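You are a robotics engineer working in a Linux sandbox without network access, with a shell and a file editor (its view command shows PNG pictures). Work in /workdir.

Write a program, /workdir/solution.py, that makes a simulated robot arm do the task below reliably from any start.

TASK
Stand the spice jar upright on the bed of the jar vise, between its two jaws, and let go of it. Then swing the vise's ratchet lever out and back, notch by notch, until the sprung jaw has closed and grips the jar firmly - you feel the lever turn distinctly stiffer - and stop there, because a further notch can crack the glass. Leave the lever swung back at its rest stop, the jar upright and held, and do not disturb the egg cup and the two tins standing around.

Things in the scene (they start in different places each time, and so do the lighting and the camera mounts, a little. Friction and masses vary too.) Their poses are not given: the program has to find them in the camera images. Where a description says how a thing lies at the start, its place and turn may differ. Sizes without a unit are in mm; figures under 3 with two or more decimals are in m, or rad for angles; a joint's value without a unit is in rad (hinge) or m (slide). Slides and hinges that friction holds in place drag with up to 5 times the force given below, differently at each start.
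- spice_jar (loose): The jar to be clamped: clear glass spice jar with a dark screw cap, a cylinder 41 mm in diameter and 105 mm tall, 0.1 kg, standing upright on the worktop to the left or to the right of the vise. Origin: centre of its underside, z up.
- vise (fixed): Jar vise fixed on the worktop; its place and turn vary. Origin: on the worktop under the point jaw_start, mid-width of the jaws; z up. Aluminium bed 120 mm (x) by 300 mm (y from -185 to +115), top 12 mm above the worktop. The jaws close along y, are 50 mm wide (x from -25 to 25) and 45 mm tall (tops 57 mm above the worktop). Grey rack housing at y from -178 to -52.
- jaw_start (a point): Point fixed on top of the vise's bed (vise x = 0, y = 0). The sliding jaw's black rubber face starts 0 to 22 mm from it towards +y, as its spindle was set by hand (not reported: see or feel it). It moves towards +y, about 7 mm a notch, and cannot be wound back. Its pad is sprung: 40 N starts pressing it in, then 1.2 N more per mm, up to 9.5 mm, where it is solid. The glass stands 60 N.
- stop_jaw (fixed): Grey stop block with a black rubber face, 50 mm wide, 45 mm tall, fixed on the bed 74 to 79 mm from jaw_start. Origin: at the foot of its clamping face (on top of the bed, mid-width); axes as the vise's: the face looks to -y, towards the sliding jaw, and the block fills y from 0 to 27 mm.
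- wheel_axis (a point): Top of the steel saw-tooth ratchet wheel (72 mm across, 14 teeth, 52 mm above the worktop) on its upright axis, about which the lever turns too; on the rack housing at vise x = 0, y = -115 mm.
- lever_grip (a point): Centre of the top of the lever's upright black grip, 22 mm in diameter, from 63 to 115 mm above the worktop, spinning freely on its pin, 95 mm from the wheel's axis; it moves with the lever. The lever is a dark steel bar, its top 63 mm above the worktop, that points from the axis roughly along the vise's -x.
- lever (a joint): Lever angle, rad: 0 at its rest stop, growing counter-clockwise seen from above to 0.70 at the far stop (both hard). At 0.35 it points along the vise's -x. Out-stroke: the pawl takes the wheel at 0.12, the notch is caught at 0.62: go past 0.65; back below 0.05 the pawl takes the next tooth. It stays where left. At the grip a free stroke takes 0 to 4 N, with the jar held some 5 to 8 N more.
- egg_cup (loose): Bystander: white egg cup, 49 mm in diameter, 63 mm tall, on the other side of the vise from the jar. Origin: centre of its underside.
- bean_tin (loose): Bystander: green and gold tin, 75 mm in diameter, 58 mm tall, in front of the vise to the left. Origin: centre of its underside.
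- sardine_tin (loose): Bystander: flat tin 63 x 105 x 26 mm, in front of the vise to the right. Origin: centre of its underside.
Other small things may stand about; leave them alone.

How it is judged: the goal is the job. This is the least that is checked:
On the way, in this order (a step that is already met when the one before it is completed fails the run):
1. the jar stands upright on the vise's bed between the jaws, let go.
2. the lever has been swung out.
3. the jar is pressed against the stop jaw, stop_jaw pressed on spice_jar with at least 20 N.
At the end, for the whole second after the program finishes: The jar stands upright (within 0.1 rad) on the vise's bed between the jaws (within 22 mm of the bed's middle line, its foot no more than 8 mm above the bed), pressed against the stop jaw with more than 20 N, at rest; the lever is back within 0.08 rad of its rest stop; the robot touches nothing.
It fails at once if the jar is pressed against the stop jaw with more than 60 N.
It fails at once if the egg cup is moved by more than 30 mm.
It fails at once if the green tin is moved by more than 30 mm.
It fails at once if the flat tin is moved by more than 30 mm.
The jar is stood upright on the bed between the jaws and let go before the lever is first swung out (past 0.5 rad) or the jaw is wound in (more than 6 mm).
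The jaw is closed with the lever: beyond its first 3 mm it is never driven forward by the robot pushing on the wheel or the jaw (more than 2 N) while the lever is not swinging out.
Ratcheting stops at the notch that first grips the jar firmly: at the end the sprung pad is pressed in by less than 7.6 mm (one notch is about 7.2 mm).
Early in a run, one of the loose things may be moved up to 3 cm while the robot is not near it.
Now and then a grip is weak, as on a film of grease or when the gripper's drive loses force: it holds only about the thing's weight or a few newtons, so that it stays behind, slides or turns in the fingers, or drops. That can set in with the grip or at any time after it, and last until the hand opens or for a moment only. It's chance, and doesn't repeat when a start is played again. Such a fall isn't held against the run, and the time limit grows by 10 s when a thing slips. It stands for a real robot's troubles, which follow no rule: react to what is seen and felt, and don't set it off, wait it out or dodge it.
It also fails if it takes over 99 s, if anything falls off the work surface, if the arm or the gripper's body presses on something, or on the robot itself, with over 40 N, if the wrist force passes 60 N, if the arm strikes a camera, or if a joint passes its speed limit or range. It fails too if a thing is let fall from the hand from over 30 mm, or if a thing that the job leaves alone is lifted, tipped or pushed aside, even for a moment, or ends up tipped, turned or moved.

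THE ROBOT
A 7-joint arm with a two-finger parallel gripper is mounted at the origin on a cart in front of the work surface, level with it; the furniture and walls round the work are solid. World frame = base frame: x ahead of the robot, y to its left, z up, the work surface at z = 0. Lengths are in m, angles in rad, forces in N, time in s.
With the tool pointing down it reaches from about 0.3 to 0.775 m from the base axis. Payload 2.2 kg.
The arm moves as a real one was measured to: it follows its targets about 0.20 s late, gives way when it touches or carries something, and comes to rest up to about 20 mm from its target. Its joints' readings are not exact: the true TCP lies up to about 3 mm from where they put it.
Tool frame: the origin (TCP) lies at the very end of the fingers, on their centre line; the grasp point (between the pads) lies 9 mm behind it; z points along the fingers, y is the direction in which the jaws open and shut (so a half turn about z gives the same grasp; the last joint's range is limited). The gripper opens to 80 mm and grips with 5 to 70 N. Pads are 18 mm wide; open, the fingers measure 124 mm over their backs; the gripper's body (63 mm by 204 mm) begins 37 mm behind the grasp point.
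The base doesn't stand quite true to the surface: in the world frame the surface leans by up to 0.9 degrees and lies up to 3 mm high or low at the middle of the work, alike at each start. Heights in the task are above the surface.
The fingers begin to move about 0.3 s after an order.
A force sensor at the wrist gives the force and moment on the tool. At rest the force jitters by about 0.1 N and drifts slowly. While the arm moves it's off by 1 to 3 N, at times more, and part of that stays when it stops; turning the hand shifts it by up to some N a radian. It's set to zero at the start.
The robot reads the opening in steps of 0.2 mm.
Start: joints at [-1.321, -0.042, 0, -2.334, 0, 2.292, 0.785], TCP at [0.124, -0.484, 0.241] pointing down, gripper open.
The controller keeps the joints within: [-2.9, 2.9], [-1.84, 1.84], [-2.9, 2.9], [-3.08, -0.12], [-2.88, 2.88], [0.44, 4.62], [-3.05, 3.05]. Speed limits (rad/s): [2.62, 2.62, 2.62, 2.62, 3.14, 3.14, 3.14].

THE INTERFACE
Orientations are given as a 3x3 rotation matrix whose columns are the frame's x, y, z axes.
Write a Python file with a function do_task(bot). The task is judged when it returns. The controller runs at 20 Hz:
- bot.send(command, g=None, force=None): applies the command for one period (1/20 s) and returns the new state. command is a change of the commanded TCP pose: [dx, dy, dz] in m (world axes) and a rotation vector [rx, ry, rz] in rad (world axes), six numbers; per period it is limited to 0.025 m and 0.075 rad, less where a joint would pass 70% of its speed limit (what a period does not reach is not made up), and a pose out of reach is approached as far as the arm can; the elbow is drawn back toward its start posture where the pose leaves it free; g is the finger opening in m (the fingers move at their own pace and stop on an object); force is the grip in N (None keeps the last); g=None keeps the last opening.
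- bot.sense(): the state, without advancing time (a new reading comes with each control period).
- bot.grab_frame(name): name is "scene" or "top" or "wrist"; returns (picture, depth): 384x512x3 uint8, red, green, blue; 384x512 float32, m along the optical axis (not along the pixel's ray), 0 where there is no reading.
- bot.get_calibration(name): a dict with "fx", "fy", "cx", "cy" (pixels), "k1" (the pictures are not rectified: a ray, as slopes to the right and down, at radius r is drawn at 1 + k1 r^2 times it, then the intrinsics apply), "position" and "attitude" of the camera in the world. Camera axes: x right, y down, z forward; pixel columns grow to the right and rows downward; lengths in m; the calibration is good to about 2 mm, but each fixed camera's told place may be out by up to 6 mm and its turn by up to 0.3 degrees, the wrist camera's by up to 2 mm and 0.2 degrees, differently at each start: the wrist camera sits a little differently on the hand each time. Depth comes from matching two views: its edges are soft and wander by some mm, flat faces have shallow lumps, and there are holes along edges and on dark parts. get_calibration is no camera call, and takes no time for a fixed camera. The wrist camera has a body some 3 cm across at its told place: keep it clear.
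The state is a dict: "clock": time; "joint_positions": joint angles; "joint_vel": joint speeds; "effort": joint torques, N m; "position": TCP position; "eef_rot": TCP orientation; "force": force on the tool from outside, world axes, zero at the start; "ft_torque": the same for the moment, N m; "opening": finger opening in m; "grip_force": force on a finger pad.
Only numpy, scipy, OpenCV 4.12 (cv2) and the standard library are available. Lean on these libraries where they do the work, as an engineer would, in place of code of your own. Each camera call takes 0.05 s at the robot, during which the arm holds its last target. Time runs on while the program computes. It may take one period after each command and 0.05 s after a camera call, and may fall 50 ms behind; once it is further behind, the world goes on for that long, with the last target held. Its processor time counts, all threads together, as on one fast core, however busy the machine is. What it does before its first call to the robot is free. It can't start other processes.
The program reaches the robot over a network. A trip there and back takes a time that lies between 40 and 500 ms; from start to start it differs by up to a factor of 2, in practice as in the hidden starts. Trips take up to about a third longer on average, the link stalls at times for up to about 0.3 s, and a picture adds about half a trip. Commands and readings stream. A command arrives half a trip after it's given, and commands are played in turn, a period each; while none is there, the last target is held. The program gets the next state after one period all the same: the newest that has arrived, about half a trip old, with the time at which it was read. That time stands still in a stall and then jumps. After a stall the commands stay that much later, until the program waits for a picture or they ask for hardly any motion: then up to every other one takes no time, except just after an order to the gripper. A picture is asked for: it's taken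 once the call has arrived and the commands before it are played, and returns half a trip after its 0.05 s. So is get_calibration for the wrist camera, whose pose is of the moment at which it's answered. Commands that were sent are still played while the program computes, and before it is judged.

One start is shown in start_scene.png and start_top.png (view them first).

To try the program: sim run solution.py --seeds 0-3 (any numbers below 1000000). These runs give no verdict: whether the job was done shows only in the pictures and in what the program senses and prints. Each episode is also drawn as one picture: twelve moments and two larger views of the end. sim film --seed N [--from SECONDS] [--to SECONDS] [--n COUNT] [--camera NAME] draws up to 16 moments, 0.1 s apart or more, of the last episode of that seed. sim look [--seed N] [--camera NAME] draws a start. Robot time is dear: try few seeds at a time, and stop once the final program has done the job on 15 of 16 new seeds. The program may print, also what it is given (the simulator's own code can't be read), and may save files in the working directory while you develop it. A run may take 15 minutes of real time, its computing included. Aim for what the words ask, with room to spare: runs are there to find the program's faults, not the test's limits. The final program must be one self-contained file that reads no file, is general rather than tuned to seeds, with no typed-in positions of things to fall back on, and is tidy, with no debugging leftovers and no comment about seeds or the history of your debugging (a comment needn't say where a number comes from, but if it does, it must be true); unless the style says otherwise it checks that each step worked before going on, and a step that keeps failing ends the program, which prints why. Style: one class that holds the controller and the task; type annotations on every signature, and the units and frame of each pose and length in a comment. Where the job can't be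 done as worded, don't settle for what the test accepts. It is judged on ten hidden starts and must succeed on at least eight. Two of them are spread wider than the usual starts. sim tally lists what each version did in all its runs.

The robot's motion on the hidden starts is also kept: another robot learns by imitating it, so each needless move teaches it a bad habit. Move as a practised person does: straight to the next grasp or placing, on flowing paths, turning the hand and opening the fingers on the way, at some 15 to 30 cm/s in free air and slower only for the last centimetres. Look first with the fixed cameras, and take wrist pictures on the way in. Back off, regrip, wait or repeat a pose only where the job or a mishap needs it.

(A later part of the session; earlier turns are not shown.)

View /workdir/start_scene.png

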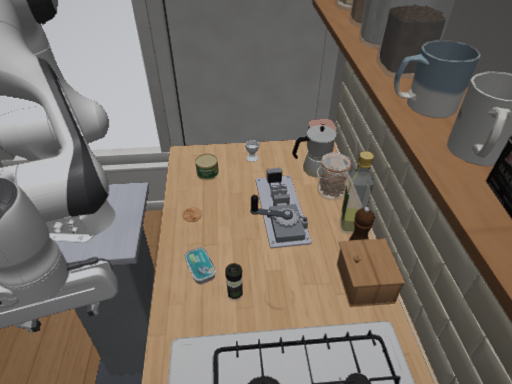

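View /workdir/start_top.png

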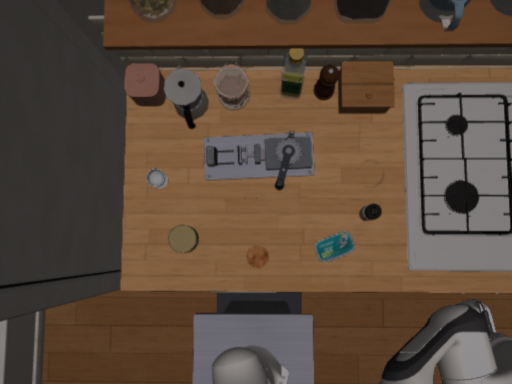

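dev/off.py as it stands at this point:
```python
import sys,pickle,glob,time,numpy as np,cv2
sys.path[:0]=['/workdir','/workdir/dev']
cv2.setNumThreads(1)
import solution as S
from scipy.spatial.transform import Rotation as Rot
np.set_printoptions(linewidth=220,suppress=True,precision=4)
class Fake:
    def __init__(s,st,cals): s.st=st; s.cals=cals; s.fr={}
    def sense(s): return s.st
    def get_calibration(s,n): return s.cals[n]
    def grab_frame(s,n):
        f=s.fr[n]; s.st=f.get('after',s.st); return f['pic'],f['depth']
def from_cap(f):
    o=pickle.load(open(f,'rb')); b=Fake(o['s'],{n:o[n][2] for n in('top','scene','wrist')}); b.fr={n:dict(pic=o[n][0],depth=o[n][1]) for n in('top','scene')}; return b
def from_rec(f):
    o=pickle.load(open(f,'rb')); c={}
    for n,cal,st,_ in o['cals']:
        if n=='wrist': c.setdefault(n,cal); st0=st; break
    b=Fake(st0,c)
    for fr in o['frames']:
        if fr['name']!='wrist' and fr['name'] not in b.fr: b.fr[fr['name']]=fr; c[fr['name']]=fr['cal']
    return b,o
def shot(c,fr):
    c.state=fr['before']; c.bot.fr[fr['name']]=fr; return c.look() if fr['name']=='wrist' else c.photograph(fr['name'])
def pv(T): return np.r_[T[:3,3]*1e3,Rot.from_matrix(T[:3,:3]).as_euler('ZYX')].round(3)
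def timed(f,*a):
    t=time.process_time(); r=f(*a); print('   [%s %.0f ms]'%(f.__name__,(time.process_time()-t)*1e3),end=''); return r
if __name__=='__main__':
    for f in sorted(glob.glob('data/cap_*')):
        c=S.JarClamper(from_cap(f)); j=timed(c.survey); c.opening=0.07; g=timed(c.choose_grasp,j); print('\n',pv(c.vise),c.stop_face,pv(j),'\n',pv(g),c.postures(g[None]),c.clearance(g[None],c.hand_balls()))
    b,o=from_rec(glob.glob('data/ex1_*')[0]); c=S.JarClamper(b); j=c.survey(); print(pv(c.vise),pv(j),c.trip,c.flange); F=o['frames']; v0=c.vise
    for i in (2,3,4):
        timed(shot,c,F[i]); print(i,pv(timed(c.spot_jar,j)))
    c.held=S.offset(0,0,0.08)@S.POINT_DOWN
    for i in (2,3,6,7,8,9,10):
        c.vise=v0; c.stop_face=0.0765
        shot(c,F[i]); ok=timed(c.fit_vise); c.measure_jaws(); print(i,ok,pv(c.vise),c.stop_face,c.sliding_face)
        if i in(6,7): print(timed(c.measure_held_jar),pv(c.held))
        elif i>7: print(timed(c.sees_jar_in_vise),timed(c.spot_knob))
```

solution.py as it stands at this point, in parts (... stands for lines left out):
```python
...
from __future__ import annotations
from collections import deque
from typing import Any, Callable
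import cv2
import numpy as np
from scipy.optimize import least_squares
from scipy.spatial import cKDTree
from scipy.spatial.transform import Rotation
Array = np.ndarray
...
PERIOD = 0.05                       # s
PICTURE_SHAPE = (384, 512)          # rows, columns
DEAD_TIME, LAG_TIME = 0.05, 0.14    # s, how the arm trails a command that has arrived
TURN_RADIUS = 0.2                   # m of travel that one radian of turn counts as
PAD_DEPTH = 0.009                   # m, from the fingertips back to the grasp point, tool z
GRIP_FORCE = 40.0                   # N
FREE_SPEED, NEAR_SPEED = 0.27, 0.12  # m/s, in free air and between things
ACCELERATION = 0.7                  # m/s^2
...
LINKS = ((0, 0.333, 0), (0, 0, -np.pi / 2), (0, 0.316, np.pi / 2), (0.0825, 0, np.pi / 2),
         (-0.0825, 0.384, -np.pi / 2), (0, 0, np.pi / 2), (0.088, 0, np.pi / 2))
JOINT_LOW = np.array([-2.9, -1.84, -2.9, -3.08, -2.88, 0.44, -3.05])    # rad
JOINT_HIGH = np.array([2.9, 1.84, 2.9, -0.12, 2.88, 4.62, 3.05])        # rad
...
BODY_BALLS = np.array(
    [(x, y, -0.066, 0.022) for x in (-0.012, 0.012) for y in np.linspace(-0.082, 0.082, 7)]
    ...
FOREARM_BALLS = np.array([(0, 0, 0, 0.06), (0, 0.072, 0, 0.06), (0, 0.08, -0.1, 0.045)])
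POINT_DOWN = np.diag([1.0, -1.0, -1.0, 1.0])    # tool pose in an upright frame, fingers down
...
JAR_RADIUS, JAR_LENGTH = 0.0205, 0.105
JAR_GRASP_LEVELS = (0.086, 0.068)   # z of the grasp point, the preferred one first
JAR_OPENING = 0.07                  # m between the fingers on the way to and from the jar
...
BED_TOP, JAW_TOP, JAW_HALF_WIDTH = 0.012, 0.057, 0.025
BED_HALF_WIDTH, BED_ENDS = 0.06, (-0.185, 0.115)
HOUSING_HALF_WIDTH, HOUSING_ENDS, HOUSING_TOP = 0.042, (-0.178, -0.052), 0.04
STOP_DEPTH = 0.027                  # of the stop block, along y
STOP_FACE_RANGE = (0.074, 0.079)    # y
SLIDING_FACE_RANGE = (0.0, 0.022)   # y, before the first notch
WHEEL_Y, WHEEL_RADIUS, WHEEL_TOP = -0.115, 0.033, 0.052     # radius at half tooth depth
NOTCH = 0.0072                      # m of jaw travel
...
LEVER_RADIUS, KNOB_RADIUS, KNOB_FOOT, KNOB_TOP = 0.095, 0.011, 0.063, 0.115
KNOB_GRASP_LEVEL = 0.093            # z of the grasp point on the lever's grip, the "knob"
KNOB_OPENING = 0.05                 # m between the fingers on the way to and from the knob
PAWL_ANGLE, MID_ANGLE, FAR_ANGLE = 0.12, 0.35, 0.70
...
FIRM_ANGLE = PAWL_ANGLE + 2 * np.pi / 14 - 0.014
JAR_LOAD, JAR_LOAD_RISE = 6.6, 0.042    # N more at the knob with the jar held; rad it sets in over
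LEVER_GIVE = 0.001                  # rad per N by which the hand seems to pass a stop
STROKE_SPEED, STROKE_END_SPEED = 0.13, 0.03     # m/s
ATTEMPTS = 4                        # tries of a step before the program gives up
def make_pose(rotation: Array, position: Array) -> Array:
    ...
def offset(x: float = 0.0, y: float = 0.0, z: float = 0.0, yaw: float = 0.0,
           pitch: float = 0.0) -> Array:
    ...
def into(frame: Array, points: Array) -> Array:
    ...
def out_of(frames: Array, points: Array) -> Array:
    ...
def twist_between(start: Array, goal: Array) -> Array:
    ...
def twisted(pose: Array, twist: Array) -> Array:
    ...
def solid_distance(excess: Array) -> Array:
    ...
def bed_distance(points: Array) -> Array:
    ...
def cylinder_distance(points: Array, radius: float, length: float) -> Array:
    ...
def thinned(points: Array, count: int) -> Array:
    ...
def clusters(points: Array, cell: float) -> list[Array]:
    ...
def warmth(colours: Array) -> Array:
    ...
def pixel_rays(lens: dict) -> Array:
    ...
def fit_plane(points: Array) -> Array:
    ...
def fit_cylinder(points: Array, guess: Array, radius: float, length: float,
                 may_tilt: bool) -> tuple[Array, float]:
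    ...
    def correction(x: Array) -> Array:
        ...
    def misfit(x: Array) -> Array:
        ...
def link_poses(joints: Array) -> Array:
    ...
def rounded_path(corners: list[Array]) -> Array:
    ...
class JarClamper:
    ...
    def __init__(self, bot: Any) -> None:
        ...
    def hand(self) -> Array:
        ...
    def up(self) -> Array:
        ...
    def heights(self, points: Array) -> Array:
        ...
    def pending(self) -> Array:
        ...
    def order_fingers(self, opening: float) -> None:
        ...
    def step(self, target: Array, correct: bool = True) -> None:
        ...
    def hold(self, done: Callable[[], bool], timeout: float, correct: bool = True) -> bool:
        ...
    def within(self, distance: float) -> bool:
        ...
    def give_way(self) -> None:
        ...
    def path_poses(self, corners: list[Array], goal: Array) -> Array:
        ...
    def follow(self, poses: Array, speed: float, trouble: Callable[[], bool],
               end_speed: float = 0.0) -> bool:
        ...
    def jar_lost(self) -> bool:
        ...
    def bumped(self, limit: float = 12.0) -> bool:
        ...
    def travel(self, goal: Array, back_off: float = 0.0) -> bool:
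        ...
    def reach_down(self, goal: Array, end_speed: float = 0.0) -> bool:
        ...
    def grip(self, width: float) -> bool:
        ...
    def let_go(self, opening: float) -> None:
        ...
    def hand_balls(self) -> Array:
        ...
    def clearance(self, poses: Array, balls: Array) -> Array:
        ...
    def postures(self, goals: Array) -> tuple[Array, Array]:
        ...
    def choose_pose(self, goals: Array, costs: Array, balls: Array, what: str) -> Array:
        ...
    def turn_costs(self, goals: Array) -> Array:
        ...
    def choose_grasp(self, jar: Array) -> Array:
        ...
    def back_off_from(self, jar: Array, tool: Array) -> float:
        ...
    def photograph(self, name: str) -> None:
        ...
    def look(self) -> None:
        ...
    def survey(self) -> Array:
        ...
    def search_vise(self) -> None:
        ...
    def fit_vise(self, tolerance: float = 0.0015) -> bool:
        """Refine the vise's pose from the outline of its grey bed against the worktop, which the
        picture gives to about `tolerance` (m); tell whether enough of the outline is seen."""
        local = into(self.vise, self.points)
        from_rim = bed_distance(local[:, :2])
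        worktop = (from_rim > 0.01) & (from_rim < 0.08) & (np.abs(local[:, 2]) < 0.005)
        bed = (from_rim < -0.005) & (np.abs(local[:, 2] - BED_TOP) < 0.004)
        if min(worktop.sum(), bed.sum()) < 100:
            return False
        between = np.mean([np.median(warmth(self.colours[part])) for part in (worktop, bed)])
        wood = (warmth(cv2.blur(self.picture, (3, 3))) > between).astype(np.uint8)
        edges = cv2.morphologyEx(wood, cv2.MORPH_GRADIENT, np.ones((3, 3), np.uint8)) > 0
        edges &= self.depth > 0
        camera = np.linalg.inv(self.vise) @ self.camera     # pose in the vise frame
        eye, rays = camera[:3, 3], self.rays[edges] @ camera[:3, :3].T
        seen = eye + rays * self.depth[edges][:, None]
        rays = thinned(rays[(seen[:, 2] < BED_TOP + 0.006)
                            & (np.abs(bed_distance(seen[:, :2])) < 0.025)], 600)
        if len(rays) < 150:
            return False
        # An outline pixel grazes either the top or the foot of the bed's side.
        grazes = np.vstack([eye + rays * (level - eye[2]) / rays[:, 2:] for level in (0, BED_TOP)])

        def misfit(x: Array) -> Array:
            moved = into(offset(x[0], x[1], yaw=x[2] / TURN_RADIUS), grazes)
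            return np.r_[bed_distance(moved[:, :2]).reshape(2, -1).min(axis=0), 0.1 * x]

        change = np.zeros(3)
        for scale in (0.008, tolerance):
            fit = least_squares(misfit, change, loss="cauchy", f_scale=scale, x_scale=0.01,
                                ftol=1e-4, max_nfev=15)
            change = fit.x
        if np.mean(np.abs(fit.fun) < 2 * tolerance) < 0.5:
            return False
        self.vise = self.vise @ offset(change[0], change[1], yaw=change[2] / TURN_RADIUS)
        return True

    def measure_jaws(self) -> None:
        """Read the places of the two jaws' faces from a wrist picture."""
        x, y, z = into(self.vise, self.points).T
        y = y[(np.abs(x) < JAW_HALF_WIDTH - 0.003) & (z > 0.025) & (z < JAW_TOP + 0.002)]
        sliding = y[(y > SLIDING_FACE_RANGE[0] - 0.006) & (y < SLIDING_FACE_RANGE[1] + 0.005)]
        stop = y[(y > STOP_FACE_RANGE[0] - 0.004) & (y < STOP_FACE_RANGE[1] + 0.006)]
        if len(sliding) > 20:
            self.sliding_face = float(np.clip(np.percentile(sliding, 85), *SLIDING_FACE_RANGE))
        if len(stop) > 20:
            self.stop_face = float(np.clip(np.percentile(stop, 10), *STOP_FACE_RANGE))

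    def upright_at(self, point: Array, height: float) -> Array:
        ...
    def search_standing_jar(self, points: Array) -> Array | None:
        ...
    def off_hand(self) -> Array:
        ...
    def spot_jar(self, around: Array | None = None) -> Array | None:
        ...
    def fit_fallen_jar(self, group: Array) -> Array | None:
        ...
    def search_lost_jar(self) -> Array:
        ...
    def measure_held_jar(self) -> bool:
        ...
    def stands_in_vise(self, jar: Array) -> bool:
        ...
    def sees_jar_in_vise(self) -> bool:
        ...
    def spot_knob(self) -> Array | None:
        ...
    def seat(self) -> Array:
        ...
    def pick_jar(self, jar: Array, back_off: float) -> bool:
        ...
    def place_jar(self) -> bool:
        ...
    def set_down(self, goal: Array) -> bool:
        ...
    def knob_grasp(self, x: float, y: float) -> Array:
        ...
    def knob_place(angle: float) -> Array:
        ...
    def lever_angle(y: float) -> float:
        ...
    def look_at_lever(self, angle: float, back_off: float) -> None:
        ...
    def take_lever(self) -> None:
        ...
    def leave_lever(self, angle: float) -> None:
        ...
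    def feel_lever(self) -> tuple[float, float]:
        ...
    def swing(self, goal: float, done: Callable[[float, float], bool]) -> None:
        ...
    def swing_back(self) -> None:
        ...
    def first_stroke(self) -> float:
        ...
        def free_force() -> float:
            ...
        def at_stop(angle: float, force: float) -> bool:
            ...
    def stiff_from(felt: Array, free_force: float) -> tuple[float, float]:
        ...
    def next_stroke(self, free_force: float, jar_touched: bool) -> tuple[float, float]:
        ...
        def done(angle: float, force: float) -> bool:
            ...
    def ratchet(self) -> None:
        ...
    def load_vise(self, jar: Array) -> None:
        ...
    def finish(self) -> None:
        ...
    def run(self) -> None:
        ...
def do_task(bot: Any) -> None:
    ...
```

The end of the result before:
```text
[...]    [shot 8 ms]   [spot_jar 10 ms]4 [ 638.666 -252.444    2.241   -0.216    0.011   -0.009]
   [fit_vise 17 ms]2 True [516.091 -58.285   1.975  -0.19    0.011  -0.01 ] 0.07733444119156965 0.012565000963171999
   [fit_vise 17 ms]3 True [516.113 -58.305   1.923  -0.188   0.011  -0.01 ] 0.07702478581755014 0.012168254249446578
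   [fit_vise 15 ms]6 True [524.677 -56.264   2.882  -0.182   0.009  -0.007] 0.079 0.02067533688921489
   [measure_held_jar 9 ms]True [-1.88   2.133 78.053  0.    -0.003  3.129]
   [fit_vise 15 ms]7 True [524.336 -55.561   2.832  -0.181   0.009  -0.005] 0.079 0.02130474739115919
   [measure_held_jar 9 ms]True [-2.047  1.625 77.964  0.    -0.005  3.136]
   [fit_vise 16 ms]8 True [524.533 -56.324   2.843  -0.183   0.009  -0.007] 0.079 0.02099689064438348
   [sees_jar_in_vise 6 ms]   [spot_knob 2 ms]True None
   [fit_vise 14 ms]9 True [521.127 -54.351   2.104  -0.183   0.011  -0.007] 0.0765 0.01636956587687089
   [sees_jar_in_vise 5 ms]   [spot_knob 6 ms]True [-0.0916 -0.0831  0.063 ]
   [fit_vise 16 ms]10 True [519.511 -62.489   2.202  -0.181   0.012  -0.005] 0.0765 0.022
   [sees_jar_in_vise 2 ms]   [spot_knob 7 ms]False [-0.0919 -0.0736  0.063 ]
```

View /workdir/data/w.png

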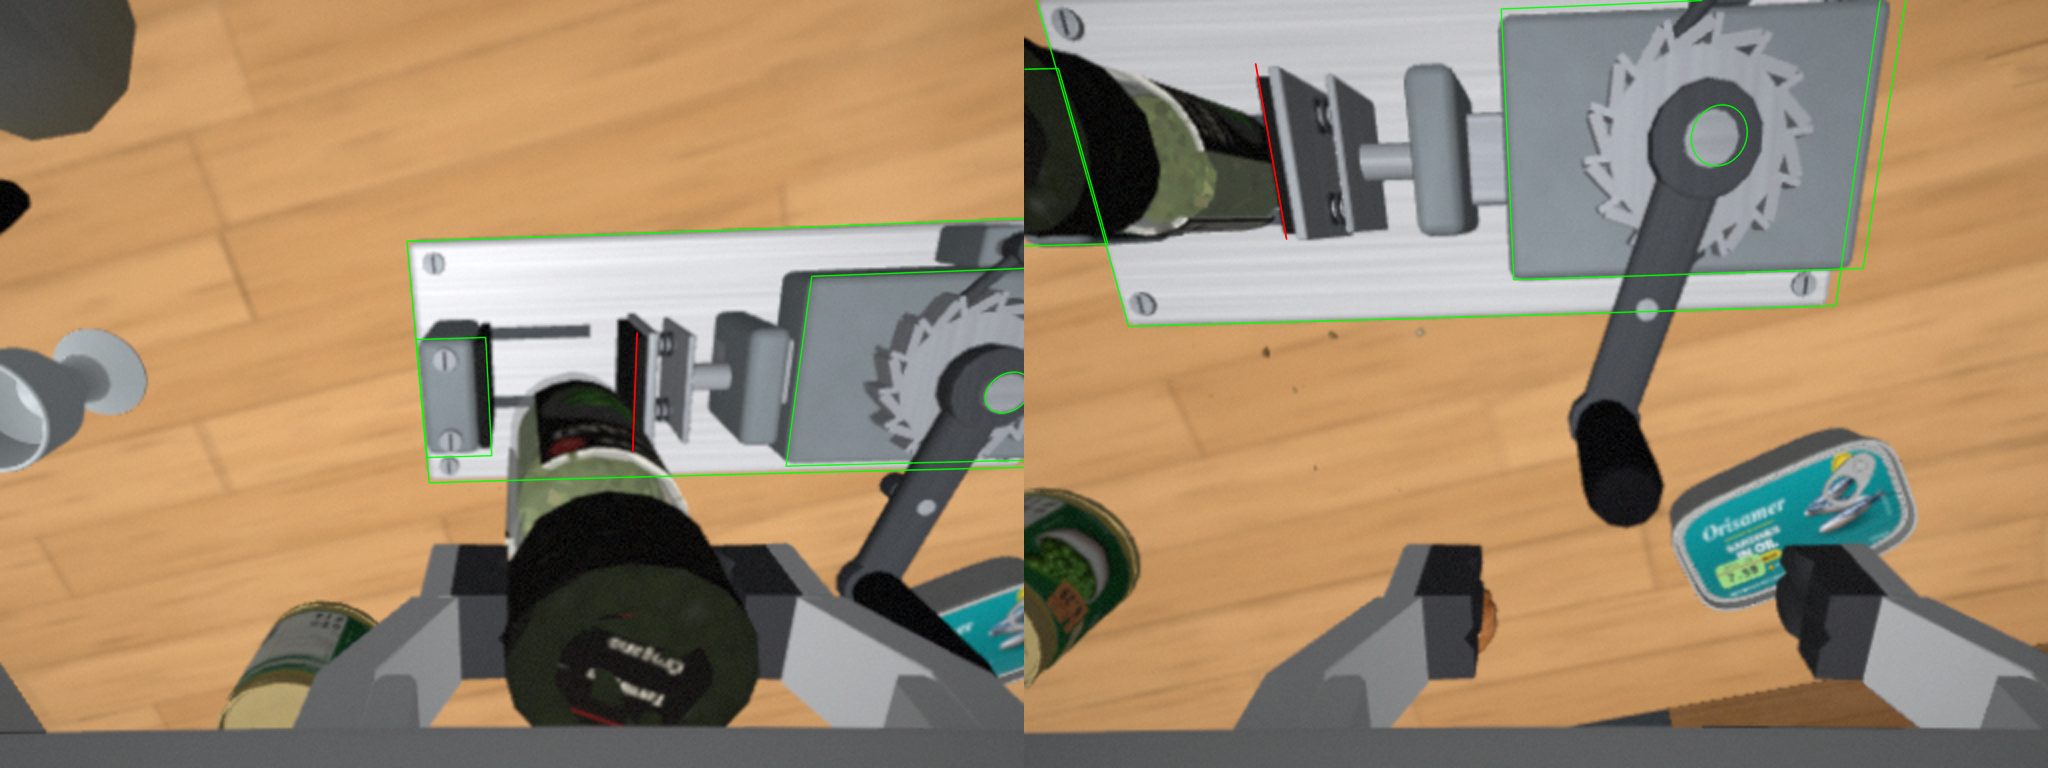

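```bash
cd /workdir; python3 - <<'E'
s=open('solution.py').read()
def rep(x,y):
    global s
    assert s.count(x)==1,x
    s=s.replace(x,y)
rep("""        edges &= self.depth > 0
""","""        # Judge an edge by the nearest reading round it, so that those of taller things drop out.
        nearest = cv2.erode(np.where(self.depth > 0, self.depth, 9), np.ones((5, 5), np.uint8))
""")
rep("rays * self.depth[edges][:, None]","rays * nearest[edges][:, None]")
rep("seen[:, 2] < BED_TOP + 0.006)","np.abs(seen[:, 2] - BED_TOP) < 0.012)")
rep("float(np.clip(np.percentile(sliding, 85), *SLIDING_FACE_RANGE))","float(np.percentile(sliding, 85))")
rep("float(np.clip(np.percentile(stop, 10), *STOP_FACE_RANGE))","float(np.percentile(stop, 10))")
open('solution.py','w').write(s)
E
cat > dev/t1.py <<'E'
from off import *
f=sorted(glob.glob('data/cap_*'))[3]
c=S.JarClamper(from_cap(f)); j=c.survey(); c.opening=0.07; B=c.hand_balls()
P=c.scenery.data; w=P[(P[:,1]>0.34)&(P[:,2]>0.1)&(abs(P[:,0]-.45)<.1)]; print(np.percentile(w[:,1],[0,0.1,1,10,50,90]))
for lean in (0,.25,.5,.75):
  for yaw in (-1.83,-1.57,-1.3,-1.05):
    g=(S.make_pose(np.eye(3),j[:3,3])@S.offset(z=.086,yaw=yaw,pitch=lean)@S.POINT_DOWN@S.offset(z=.009))[None]
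    q,ok=c.postures(g); k=np.argmin([c.clearance(g,b[None]) for b in B])
    print(lean,yaw,q.round(2),ok,c.clearance(g,B),B[k],c.clearance(S.link_poses(q)[:,4],S.FOREARM_BALLS))
E
export OMP_NUM_THREADS=1; python3 dev/t1.py; python3 dev/off.py | tail -14
```

```text
[0.3595 0.3621 0.3652 0.3685 0.3761 0.3818]
0 -1.83 [[ 0.49  0.41  0.12 -2.21 -0.09  2.61  3.3 ]] [False] [-0.0062] [ 0.     0.    -0.15   0.055] [-0.0135]
0 -1.57 [[ 0.49  0.41  0.11 -2.21 -0.09  2.61  3.03]] [False] [-0.0062] [ 0.     0.    -0.15   0.055] [-0.0137]
0 -1.3 [[ 0.5   0.41  0.11 -2.21 -0.09  2.61  2.76]] [ True] [-0.0076] [ 0.    -0.07  -0.095  0.033] [-0.014]
0 -1.05 [[ 0.5   0.41  0.11 -2.21 -0.08  2.61  2.51]] [ True] [-0.0236] [ 0.    -0.07  -0.095  0.033] [-0.0142]
0.25 -1.83 [[ 0.55  0.38  0.08 -2.32  0.48  2.86  2.79]] [ True] [0.0109] [-0.012  0.082 -0.066  0.022] [-0.0178]
0.25 -1.57 [[ 0.53  0.39  0.08 -2.28  0.5   2.77  2.5 ]] [ True] [0.0272] [ 0.    -0.043 -0.008  0.01 ] [-0.0196]
0.25 -1.3 [[ 0.51  0.4   0.08 -2.24  0.47  2.67  2.25]] [ True] [0.0079] [-0.012 -0.082 -0.066  0.022] [-0.019]
0.25 -1.05 [[ 0.5   0.41  0.08 -2.2   0.42  2.59  2.05]] [ True] [-0.0093] [-0.012 -0.082 -0.066  0.022] [-0.0164]
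0.5 -1.83 [[ 0.58  0.39  0.07 -2.28  1.34  2.86  1.99]] [ True] [0.0238] [-0.012  0.082 -0.066  0.022] [-0.0116]
0.5 -1.57 [[ 0.52  0.39  0.07 -2.27  1.13  2.72  1.91]] [ True] [0.027] [ 0.    -0.043 -0.008  0.01 ] [-0.0021]
0.5 -1.3 [[ 0.47  0.41  0.08 -2.22  0.93  2.57  1.82]] [ True] [0.0165] [ 0.    -0.043 -0.008  0.01 ] [0.0046]
0.5 -1.05 [[ 0.44  0.44  0.08 -2.16  0.77  2.43  1.72]] [ True] [0.0017] [-0.012 -0.082 -0.066  0.022] [0.0053]
0.75 -1.83 [[ 0.51  0.39  0.07 -2.28  1.82  2.67  1.48]] [ True] [0.028] [ 0.     0.043 -0.008  0.01 ] [0.04]
0.75 -1.57 [[ 0.45  0.41  0.07 -2.26  1.49  2.53  1.53]] [ True] [0.0268] [ 0.    -0.043 -0.008  0.01 ] [0.04]
0.75 -1.3 [[ 0.4   0.44  0.07 -2.19  1.2   2.38  1.53]] [ True] [0.0163] [ 0.    -0.043 -0.008  0.01 ] [0.04]
0.75 -1.05 [[ 0.36  0.49  0.08 -2.1   0.97  2.23  1.51]] [ True] [0.0061] [ 0.    -0.043 -0.008  0.01 ] [0.0398]
   [shot 13 ms]   [spot_jar 13 ms]3 [ 639.503 -253.777    2.284   -0.216    0.011   -0.01 ]
   [shot 13 ms]   [spot_jar 17 ms]4 [ 638.666 -252.444    2.241   -0.216    0.011   -0.009]
   [fit_vise 26 ms]2 True [516.032 -58.324   1.976  -0.189   0.011  -0.01 ] 0.07737703236549416 0.012626235702944563
   [fit_vise 25 ms]3 True [516.072 -58.388   1.924  -0.188   0.011  -0.01 ] 0.07711670261657794 0.01225585634344412
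   [fit_vise 27 ms]6 True [524.638 -56.532   2.884  -0.182   0.009  -0.007] 0.08069185021904712 0.020947731775093906
   [measure_held_jar 16 ms]True [-1.88   2.133 78.053  0.    -0.003  3.129]
   [fit_vise 26 ms]7 True [524.204 -55.563   2.833  -0.181   0.009  -0.005] 0.08038589748503037 0.021328275017388012
   [measure_held_jar 15 ms]True [-2.047  1.625 77.964  0.    -0.005  3.136]
   [fit_vise 21 ms]8 True [524.435 -56.34    2.844  -0.184   0.009  -0.007] 0.08075643620434092 0.021050107648983078
   [sees_jar_in_vise 11 ms]   [spot_knob 3 ms]True None
   [fit_vise 20 ms]9 True [521.186 -54.044   2.102  -0.183   0.011  -0.007] 0.0765 0.01607124303448466
   [sees_jar_in_vise 8 ms]   [spot_knob 9 ms]True [-0.0916 -0.0834  0.063 ]
   [fit_vise 22 ms]10 True [521.974 -48.986   2.137  -0.181   0.012  -0.005] 0.0765 0.014308010665377143
   [sees_jar_in_vise 3 ms]   [spot_knob 12 ms]False [-0.0918 -0.0874  0.063 ]
```

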